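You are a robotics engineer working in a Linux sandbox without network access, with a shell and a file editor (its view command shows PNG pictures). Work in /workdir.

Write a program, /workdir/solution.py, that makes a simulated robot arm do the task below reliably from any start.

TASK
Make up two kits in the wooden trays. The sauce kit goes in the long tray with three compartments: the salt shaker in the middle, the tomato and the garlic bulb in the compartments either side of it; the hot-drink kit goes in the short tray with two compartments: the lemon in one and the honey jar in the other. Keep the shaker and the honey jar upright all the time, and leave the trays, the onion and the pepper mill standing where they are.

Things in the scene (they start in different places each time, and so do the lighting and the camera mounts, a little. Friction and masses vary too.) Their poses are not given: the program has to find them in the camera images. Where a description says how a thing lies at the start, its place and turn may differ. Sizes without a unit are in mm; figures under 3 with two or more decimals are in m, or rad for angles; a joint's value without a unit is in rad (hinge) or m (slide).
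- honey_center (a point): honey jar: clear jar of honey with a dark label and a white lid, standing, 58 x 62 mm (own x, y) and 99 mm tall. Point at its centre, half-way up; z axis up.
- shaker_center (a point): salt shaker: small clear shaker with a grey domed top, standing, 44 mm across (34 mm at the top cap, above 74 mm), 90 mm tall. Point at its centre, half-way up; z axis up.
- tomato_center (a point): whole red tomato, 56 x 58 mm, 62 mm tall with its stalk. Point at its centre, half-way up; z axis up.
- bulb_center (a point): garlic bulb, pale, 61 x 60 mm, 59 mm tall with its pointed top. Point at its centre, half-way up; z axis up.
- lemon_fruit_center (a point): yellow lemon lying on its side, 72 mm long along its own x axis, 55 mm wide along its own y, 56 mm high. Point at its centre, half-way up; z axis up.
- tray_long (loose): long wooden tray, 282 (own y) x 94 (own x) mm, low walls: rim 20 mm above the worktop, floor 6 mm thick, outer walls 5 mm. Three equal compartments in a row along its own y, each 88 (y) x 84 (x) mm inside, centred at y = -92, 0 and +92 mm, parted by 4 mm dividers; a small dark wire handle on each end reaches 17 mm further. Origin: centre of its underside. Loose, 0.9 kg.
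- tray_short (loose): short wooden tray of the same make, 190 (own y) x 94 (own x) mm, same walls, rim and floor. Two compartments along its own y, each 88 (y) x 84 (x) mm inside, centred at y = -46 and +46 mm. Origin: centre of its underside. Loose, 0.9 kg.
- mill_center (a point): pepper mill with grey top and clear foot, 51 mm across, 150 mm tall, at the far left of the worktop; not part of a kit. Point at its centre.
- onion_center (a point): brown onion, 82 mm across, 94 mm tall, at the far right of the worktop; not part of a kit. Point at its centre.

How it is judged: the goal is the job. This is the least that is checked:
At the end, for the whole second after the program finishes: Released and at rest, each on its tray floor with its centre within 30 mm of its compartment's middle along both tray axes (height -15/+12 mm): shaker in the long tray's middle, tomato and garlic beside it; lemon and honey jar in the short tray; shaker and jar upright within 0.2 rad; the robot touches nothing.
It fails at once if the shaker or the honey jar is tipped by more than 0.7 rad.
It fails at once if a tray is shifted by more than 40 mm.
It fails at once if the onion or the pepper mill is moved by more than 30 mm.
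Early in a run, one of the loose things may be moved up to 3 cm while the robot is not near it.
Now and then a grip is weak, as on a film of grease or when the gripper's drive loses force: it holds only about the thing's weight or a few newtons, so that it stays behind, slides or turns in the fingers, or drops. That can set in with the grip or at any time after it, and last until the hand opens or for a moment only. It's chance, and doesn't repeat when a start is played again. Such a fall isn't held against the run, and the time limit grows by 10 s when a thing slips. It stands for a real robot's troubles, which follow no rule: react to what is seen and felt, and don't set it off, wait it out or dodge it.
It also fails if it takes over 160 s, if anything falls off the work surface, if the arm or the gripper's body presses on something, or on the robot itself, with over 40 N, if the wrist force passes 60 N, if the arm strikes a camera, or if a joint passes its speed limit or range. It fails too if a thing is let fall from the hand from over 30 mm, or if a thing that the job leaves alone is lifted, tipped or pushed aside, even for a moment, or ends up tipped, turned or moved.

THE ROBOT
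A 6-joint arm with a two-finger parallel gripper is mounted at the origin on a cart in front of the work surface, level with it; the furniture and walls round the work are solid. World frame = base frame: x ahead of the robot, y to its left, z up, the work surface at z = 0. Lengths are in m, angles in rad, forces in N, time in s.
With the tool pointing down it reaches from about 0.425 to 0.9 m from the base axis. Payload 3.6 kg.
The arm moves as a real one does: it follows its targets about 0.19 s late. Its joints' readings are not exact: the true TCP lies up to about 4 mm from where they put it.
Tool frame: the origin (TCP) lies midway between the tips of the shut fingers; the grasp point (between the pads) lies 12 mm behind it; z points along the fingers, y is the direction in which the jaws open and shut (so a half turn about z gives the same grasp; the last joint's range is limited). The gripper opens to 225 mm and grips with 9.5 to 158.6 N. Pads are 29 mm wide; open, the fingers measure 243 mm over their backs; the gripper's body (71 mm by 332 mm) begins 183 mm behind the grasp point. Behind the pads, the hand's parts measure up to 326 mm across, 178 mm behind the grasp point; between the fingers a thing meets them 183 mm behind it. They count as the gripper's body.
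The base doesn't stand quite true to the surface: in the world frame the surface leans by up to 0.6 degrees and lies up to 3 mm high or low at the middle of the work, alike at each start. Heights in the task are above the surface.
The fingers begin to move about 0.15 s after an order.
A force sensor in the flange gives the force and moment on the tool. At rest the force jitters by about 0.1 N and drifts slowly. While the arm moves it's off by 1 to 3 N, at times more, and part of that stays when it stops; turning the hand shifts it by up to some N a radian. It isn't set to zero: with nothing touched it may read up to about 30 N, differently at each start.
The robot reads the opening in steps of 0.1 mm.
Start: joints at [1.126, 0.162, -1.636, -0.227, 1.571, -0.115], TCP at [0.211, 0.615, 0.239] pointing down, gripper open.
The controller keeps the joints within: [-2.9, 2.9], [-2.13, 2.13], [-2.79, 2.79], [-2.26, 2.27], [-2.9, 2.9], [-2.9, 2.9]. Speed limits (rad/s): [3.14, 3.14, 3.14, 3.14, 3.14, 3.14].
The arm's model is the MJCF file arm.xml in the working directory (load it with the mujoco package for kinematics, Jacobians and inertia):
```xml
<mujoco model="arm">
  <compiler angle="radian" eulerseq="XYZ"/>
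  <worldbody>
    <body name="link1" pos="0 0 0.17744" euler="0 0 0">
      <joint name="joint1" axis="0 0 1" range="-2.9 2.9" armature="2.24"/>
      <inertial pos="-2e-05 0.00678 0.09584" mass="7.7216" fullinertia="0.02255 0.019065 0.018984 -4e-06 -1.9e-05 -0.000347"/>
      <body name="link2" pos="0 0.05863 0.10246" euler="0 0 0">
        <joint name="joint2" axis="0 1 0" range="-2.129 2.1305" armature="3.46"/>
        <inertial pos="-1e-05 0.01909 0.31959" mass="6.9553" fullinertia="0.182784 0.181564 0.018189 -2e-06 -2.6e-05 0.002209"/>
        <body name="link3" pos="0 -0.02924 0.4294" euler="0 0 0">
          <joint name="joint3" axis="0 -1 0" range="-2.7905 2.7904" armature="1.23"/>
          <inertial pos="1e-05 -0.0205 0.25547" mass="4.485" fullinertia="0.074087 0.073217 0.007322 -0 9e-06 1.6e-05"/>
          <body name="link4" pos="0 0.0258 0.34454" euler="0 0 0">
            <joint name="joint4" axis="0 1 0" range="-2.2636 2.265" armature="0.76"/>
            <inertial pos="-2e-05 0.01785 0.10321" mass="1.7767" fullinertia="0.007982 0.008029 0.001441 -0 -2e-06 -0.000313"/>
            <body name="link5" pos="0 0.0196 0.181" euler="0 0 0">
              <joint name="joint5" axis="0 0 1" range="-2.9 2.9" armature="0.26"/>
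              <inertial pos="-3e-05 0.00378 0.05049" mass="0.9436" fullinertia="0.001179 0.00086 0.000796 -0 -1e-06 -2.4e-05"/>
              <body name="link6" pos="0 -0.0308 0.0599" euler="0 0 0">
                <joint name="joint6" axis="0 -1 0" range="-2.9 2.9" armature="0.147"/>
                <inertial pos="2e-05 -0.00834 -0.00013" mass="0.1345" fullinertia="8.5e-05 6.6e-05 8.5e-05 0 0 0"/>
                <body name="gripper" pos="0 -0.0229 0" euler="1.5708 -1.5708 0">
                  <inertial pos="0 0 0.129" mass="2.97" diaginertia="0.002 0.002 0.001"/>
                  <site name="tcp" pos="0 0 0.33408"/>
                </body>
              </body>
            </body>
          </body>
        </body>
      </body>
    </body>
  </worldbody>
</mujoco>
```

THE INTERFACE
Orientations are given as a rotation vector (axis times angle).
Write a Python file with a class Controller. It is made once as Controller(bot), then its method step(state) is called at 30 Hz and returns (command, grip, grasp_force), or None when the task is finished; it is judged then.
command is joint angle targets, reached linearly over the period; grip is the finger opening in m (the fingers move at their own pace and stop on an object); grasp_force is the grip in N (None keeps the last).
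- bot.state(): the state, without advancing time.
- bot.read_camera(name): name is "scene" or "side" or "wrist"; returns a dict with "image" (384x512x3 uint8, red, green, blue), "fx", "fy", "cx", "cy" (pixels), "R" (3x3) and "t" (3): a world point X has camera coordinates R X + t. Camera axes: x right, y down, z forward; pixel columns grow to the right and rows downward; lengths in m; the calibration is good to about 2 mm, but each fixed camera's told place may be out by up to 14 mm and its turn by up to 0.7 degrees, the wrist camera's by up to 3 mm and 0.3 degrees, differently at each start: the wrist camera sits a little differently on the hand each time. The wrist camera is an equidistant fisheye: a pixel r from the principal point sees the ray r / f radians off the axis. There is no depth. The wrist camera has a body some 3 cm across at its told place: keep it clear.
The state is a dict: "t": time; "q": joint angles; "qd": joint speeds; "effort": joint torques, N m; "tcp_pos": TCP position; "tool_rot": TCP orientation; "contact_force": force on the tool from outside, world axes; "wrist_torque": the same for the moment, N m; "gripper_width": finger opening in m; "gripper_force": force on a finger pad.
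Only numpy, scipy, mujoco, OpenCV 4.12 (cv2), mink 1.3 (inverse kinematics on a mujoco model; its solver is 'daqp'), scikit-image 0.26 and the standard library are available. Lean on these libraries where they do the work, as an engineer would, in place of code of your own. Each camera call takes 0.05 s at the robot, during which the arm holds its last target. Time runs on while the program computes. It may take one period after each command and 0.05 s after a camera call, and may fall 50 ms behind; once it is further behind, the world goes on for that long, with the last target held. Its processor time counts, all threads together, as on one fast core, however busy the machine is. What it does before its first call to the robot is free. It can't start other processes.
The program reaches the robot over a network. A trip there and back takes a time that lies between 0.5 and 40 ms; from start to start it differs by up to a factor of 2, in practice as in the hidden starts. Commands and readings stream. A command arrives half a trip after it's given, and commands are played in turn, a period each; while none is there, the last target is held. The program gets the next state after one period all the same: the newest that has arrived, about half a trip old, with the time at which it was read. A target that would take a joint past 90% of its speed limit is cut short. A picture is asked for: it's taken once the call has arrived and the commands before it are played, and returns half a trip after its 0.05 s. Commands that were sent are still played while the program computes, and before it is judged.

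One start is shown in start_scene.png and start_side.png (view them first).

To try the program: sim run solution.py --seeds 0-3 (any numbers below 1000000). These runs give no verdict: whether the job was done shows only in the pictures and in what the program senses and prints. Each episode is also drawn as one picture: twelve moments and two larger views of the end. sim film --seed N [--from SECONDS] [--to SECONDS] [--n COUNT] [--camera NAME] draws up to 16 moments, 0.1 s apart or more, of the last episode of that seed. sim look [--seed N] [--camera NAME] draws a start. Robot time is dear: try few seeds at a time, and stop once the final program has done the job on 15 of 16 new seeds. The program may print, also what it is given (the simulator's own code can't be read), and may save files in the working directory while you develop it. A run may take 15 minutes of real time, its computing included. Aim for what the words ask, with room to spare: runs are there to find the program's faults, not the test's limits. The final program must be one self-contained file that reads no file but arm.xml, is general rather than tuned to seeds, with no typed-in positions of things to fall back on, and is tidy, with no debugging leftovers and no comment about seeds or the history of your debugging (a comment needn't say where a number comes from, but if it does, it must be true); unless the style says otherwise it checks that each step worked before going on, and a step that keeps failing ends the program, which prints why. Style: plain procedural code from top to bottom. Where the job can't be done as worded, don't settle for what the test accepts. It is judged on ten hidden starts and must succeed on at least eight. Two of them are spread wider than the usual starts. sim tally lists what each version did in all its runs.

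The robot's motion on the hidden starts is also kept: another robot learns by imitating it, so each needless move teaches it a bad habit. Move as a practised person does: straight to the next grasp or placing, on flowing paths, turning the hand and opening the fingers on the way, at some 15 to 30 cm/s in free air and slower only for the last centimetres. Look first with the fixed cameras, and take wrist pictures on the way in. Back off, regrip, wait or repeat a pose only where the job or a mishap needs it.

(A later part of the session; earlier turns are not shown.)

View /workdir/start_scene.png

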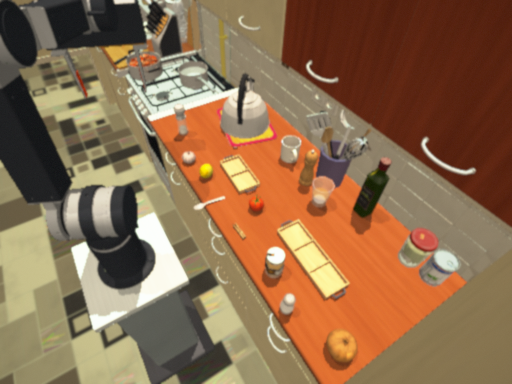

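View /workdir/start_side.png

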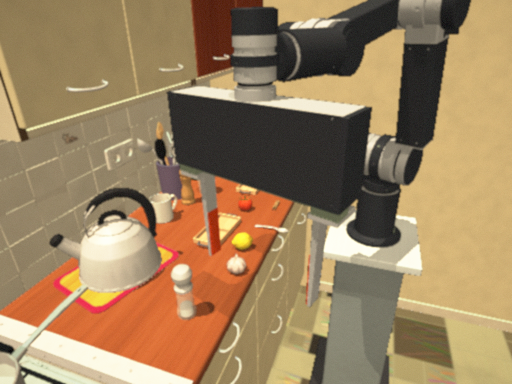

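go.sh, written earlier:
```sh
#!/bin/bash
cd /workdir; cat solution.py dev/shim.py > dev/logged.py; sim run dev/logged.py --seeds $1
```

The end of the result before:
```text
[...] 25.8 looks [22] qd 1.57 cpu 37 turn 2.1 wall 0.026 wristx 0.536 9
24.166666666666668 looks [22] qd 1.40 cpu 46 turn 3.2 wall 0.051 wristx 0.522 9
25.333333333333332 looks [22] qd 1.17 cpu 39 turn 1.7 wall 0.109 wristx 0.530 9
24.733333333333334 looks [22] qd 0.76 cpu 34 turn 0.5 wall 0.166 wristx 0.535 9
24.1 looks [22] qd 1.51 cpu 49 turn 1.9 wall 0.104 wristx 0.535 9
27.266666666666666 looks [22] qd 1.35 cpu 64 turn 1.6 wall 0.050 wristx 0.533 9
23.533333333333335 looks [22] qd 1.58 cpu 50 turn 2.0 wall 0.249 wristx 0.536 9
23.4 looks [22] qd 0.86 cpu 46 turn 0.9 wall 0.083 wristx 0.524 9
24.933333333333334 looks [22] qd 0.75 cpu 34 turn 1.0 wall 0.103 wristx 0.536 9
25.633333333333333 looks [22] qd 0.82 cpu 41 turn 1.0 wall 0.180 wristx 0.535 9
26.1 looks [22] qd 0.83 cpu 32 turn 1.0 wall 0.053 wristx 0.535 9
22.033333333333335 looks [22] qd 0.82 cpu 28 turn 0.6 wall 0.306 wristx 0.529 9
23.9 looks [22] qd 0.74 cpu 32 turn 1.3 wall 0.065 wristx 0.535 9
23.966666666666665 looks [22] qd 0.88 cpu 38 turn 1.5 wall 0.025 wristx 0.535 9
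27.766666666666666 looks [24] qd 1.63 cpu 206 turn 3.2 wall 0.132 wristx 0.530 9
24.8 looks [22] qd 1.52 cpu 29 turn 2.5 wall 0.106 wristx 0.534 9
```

```bash
cd /workdir; cat > dev/an.py <<'E'
import pickle,glob,sys,time
exec(open('solution.py').read())
np.set_printoptions(precision=1,suppress=True,linewidth=200)
def load(f):
    L=dict(log=[],pics=[],ev=[]);h=open(f,'rb')
    while True:
        try:d=pickle.load(h)
        except Exception:break
        for k in('log','pics','ev'):L[k]+=[x for x in d[k] if x is not None]
        L['things']=d['things']
    return L
def mkview(L,p):
    a=SimpleNamespace(bot=SimpleNamespace(read_camera=lambda n:p['cam']),state=p['state'],mount=L.get('mount'))
    v=take_picture(a,p['name']);L['mount']=a.mount;return v
def sheet(L,sel,fn,k=1):
    out=[]
    for i,p in enumerate(L['pics']):
        v=mkview(L,p)
        if i not in sel:continue
        im=cv2.resize(p['cam']['image'][:300,:,::-1],None,fx=k,fy=k)
        for n,(s,q) in p['fits'].items():
            if q is None:continue
            for pts,c,_ in PARTS[n]:
                u,w=project(v,outline(v,placed(pts,q),30)[0])
                for a,b in zip(u,w):cv2.circle(im,(int((a+.5)*k),int((b+.5)*k)),1,(255,0,0),-1)
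            cv2.putText(im,'%s %.2f'%(n[:3],s),(int(u.max()*k),int(w.mean()*k)),0,.4,(0,255,0) if s>FOUND else (255,0,255),1,cv2.LINE_AA)
        cv2.putText(im,'%d t=%.1f %s'%(i,p['state']['t'],p['held'] or ''),(5,15),0,.5,(255,255,255),1,cv2.LINE_AA);out.append(im)
    c=4 if k==1 else 2
    out+=[0*out[0]]*(-len(out)%c);cv2.imwrite(fn,np.vstack([np.hstack(out[i:i+c]) for i in range(0,len(out),c)]))
def summary(L):
    T=np.array([l[0]['t'] for l in L['log']]);F=np.array([l[0]['contact_force'] for l in L['log']]);cpu=np.array([l[3] for l in L['log']])
    for n,t0,t1,a,r,w,h in L['ev']:
        m=(T>=t0)&(T<=t1+.2);f=F[m]-np.median(F[m],0)
        if n!='approach' or r is None or t1-t0>3:print('  %-8s %5.1f-%5.1f'%(n,t0,t1),a[0],r if n!='approach' else '','w %.1f hang %.0f'%(w*1e3,h*1e3),'F',abs(f).max(0))
    th=L['things'];s=''
    for n in KIT:
        if n not in th:continue
        tr=th['long tray' if n in('shaker','tomato','garlic') else 'short tray'];o=(th[n][:3]-tr[:3])@spin(tr[3])*1e3
        s+=' %s(%.0f,%.0f)'%(n[:3],o[0],abs(o[1])-{'shaker':0,'tomato':92,'garlic':92}.get(n,46))
    print('  final',s,'pics',len(L['pics']),'cpu ms',np.sort(cpu*1e3)[-6:],'maxdt %.2f'%np.diff(T)[1:].max())
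if __name__=='__main__':
    for f in sorted(glob.glob('dev/r_*.pkl'))[-int(sys.argv[1]):]:
        print(f);L=load(f);summary(L)
    sheet(L,range(28),'dev/m.png')
E
dev/go.sh 0-1; python dev/an.py 2
```

View /workdir/dev/m.png

```text
seed 0: ran (30.09 s, 0.33 s of it while the program computed)
  peaks (forces smoothed over 0.04 s; joint_speed as a share of its limit): {'wrist_N': 13.64, 'joint_speed': 0.29}
  printed:
    /workdir/dev/r_216710629.pkl
    Both kits are made up.
seed 1: ran (31.45 s, 0.4 s of it while the program computed)
  peaks (forces smoothed over 0.04 s; joint_speed as a share of its limit): {'wrist_N': 8.3, 'joint_speed': 0.52}
  printed:
    /workdir/dev/r_216710473.pkl
    Both kits are made up.
seed 0 drawn, picture: /workdir/pics/film_33_0.png
seed 1 drawn, picture: /workdir/pics/film_33_1.png
2 run
dev/r_216710473.pkl
  pick       2.4-  3.9 shaker True w 39.4 hang 35 F [1.4 0.9 3.4]
  place      3.9-  8.0 ('long tray', 0.0) True w 42.2 hang 0 F [2.8 2.9 5.1]
  pick       9.2- 10.8 garlic True w 58.1 hang 18 F [2.3 2.9 4.6]
  place     10.8- 12.7 ('long tray', -0.092) True w 61.1 hang 0 F [2.4 2.3 5. ]
  pick      13.7- 15.1 honey jar True w 60.3 hang 45 F [4.3 1.4 5. ]
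  place     15.1- 18.4 ('short tray', -0.046) True w 63.2 hang 0 F [ 2.4  3.9 11.2]
  pick      19.6- 21.1 tomato True w 53.2 hang 19 F [1.6 4.2 5.2]
  place     21.1- 24.0 ('long tray', 0.092) True w 56.2 hang 0 F [2.7 3.9 6. ]
  pick      24.8- 26.3 lemon True w 53.4 hang 20 F [2.5 2.5 5.9]
  place     26.3- 29.1 ('short tray', 0.046) True w 55.4 hang 0 F [2.7 2.9 6.8]
  final  hon(-2,-3) sha(-2,4) gar(-4,-6) tom(-2,-4) lem(-3,0) pics 29 cpu ms [  63.2   66.9   67.3   71.    71.1 1253.2] maxdt 0.09
dev/r_216710629.pkl
  pick       2.1-  3.7 garlic True w 58.0 hang 18 F [1.  1.2 2.7]
  place      3.7-  6.3 ('long tray', 0.092) True w 61.0 hang 0 F [3.5 2.6 4.5]
  pick       7.2-  8.7 honey jar True w 60.7 hang 45 F [2.8 5.4 4.6]
  place      8.7- 11.9 ('short tray', 0.046) True w 63.6 hang 0 F [ 3.1  4.1 11. ]
  pick      13.6- 14.9 lemon True w 53.3 hang 20 F [1.3 2.9 4.7]
  place     14.9- 16.9 ('short tray', -0.046) True w 56.3 hang 0 F [2.5 3.  4.8]
  pick      18.1- 19.5 tomato True w 56.2 hang 19 F [3.3 1.6 7. ]
  place     19.5- 22.3 ('long tray', -0.092) True w 55.1 hang 0 F [ 3.   3.6 14.1]
  pick      23.6- 25.2 shaker True w 39.0 hang 35 F [1.8 1.7 5. ]
  place     25.2- 27.7 ('long tray', 0.0) True w 41.9 hang 0 F [2.8 3.5 5.7]
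  final  hon(-1,3) sha(-0,2) gar(0,2) tom(-1,-1) lem(-4,-0) pics 28 cpu ms [  66.9   76.    78.2   79.2   79.7 1121.5] maxdt 0.09
```

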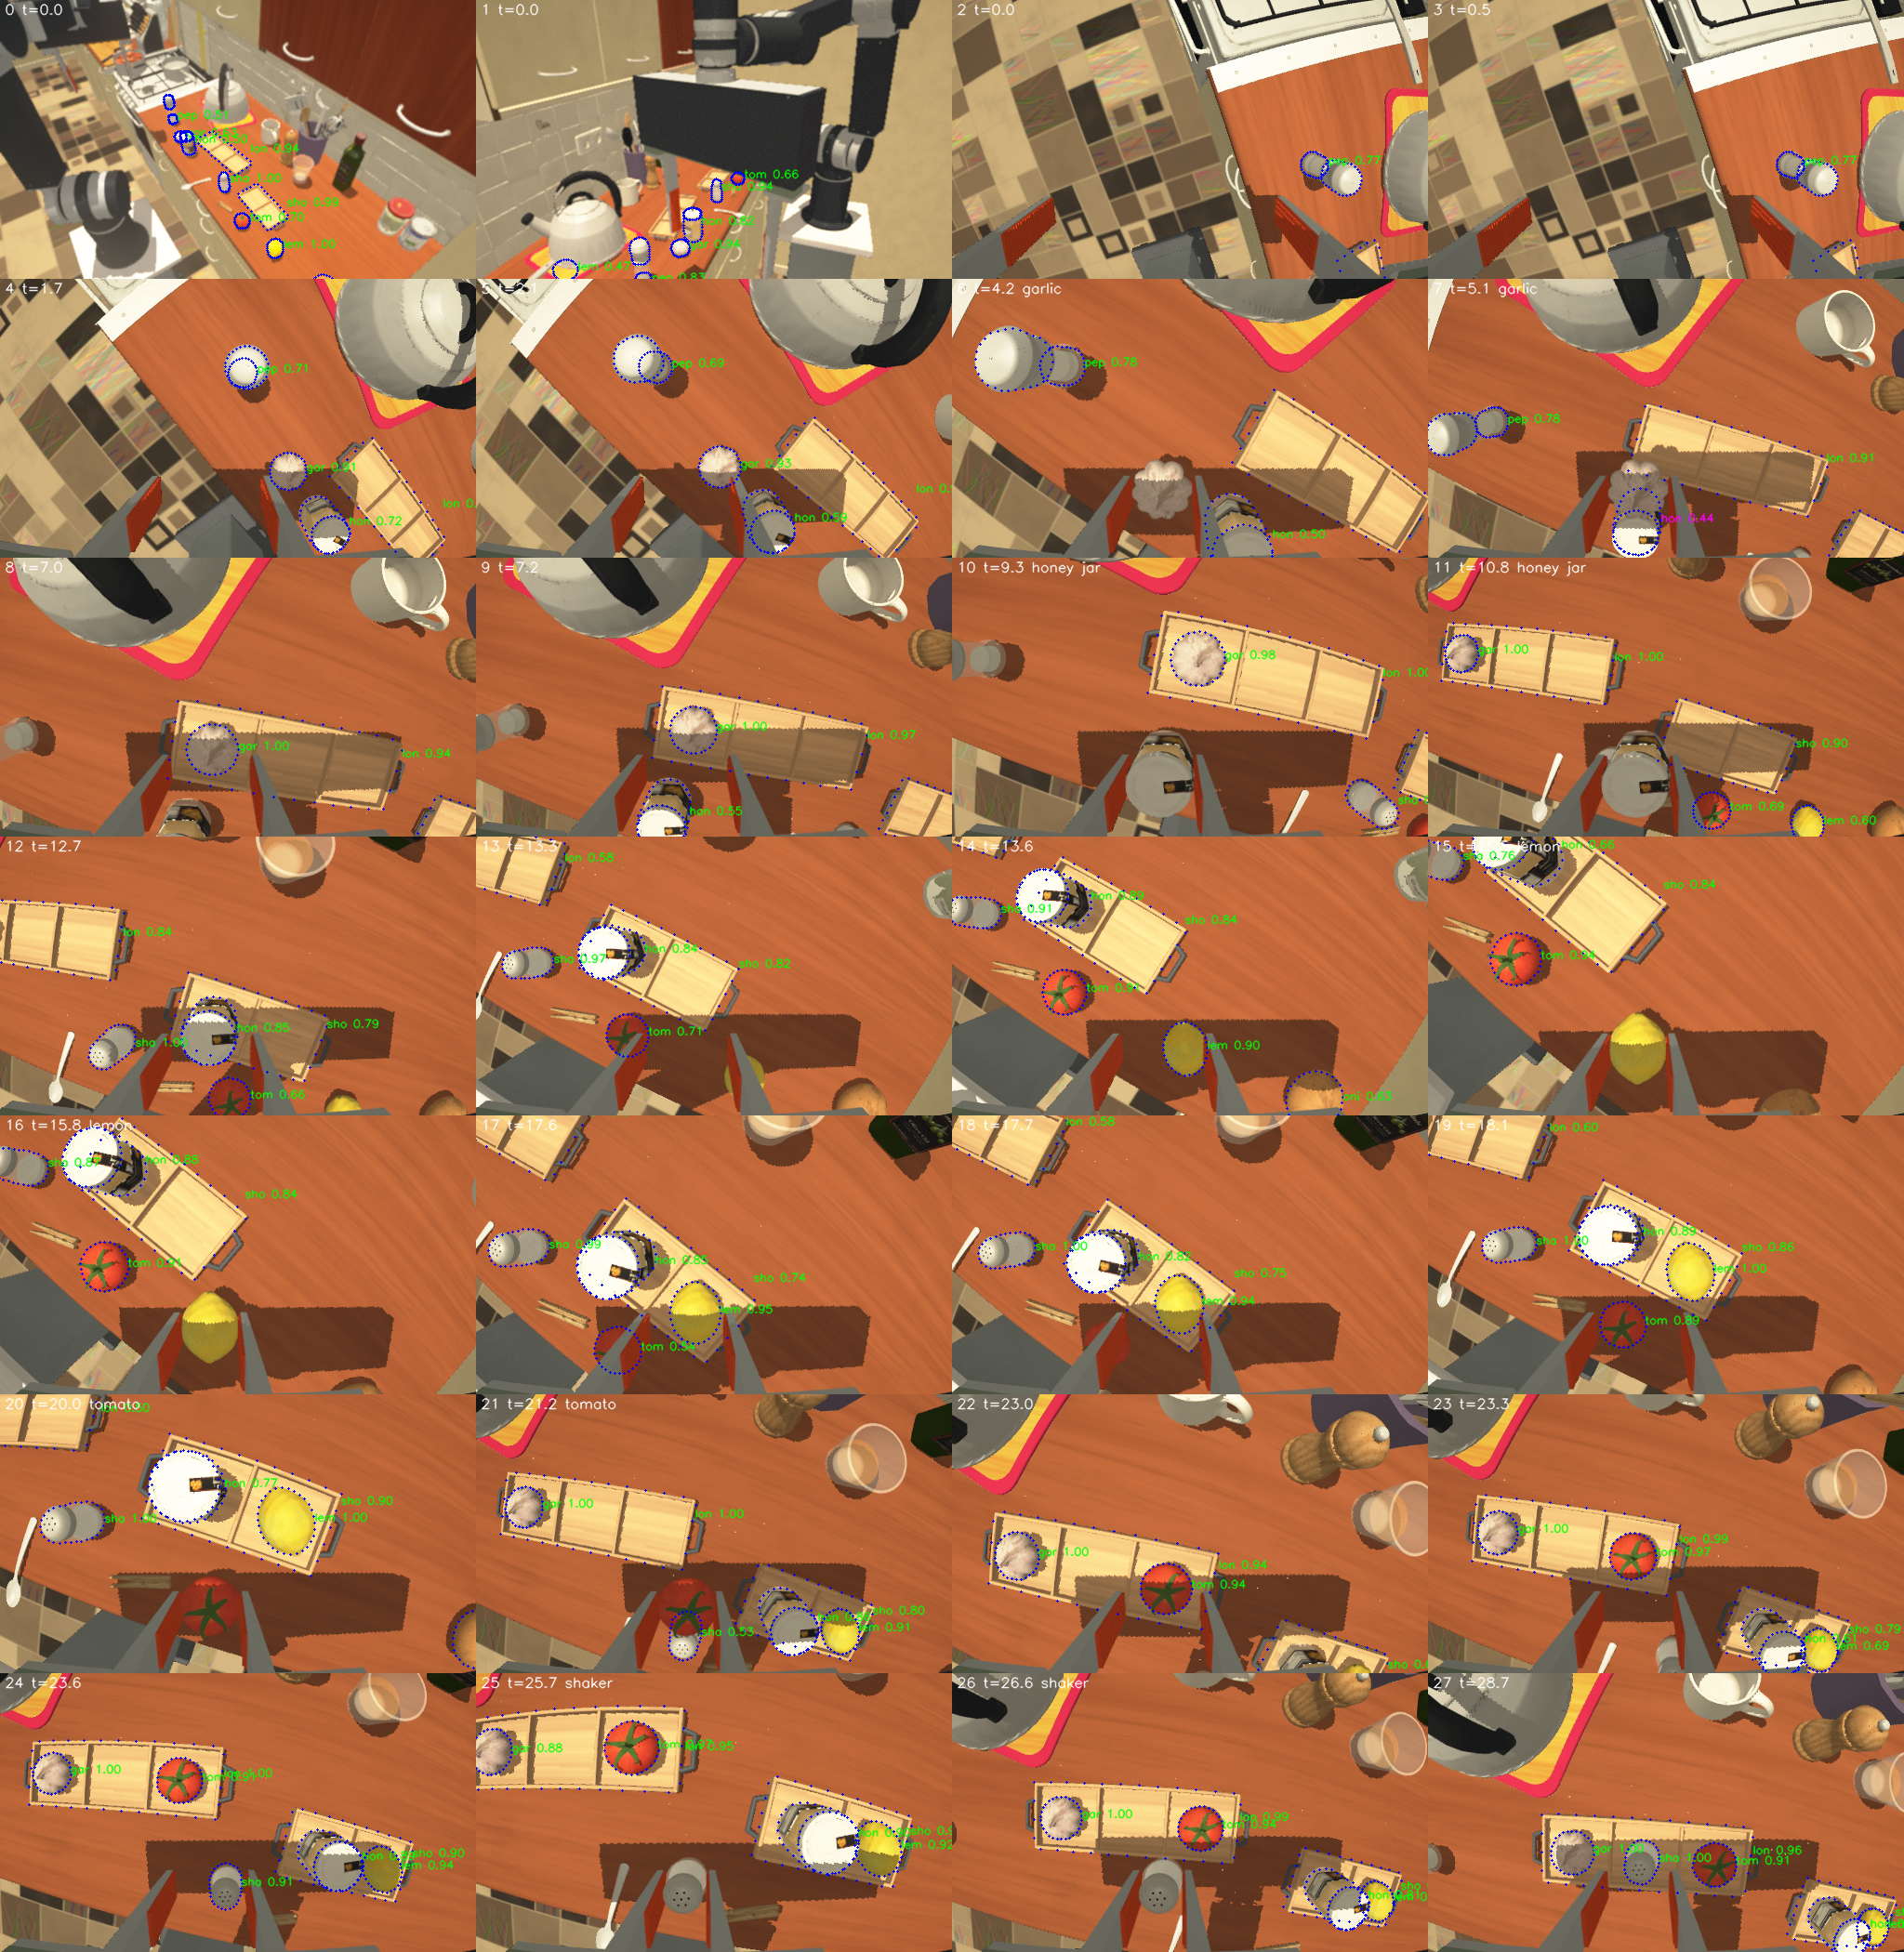

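```bash
cd /workdir; cat > dev/plot.py <<'E'
import sys;a=sys.argv[1:];__name__='x'
exec(open('dev/an.py').read())
L=load(a[0]);G=L['log'];T=np.array([l[0]['t'] for l in G]);P=np.array([l[0]['tcp_pos'] for l in G]);Ld=np.array([l[1] for l in G])
t0,t1=(float(a[1]),float(a[2])) if len(a)>1 else (0,T[-1])
V=np.linalg.norm(np.gradient(P,T,axis=0),axis=1);F=np.array([l[0]['contact_force'] for l in G]);F-=F[0]
rows=[('z',0,.25,[P[:,2],Ld[:,2]]),('speed',0,.4,[V]),('Fz',-15,15,[F[:,2]]),('width',0,.1,[np.array([l[0]['gripper_width'] for l in G]),np.array([l[2] for l in G])]),('gf',0,30,[np.array([l[0]['gripper_force'] for l in G])]),('yaw',-2,2,[Ld[:,3]])]
im=np.full((200*len(rows)+420,1900,3),255,'u1');X=(T-t0)/(t1-t0)*1900
for i,(n,lo,hi,ys) in enumerate(rows):
    for k in range(5):cv2.line(im,(0,200*i+50*k),(1900,200*i+50*k),(0,0,0) if k==0 else (220,220,220))
    for y,c in zip(ys,[(200,0,0),(0,0,220)]):cv2.polylines(im,[np.c_[X,200*i+200-np.clip((y-lo)/(hi-lo),0,1)*200].astype('i4')],False,c,1,cv2.LINE_AA)
    cv2.putText(im,f'{n} {lo}..{hi}',(5,200*i+15),0,.5,(0,0,0))
for t in range(int(t0),int(t1)+1):cv2.putText(im,str(t),(int((t-t0)/(t1-t0)*1900),1195),0,.4,(0,0,0))
for p in L['pics']:x=int((p['state']['t']-t0)/(t1-t0)*1900);cv2.line(im,(x,200),(x,220),(0,150,0),2)
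m=(T>=t0)&(T<=t1);cv2.polylines(im,[np.c_[1000-P[m,1]*1400,1610-P[m,2]*1400].astype('i4')],False,(200,0,0),1,cv2.LINE_AA)
cv2.imwrite('dev/b.png',im)
E
python dev/plot.py dev/r_216710629.pkl
```

View /workdir/dev/b.png

View /workdir/pics/film_33_0.png

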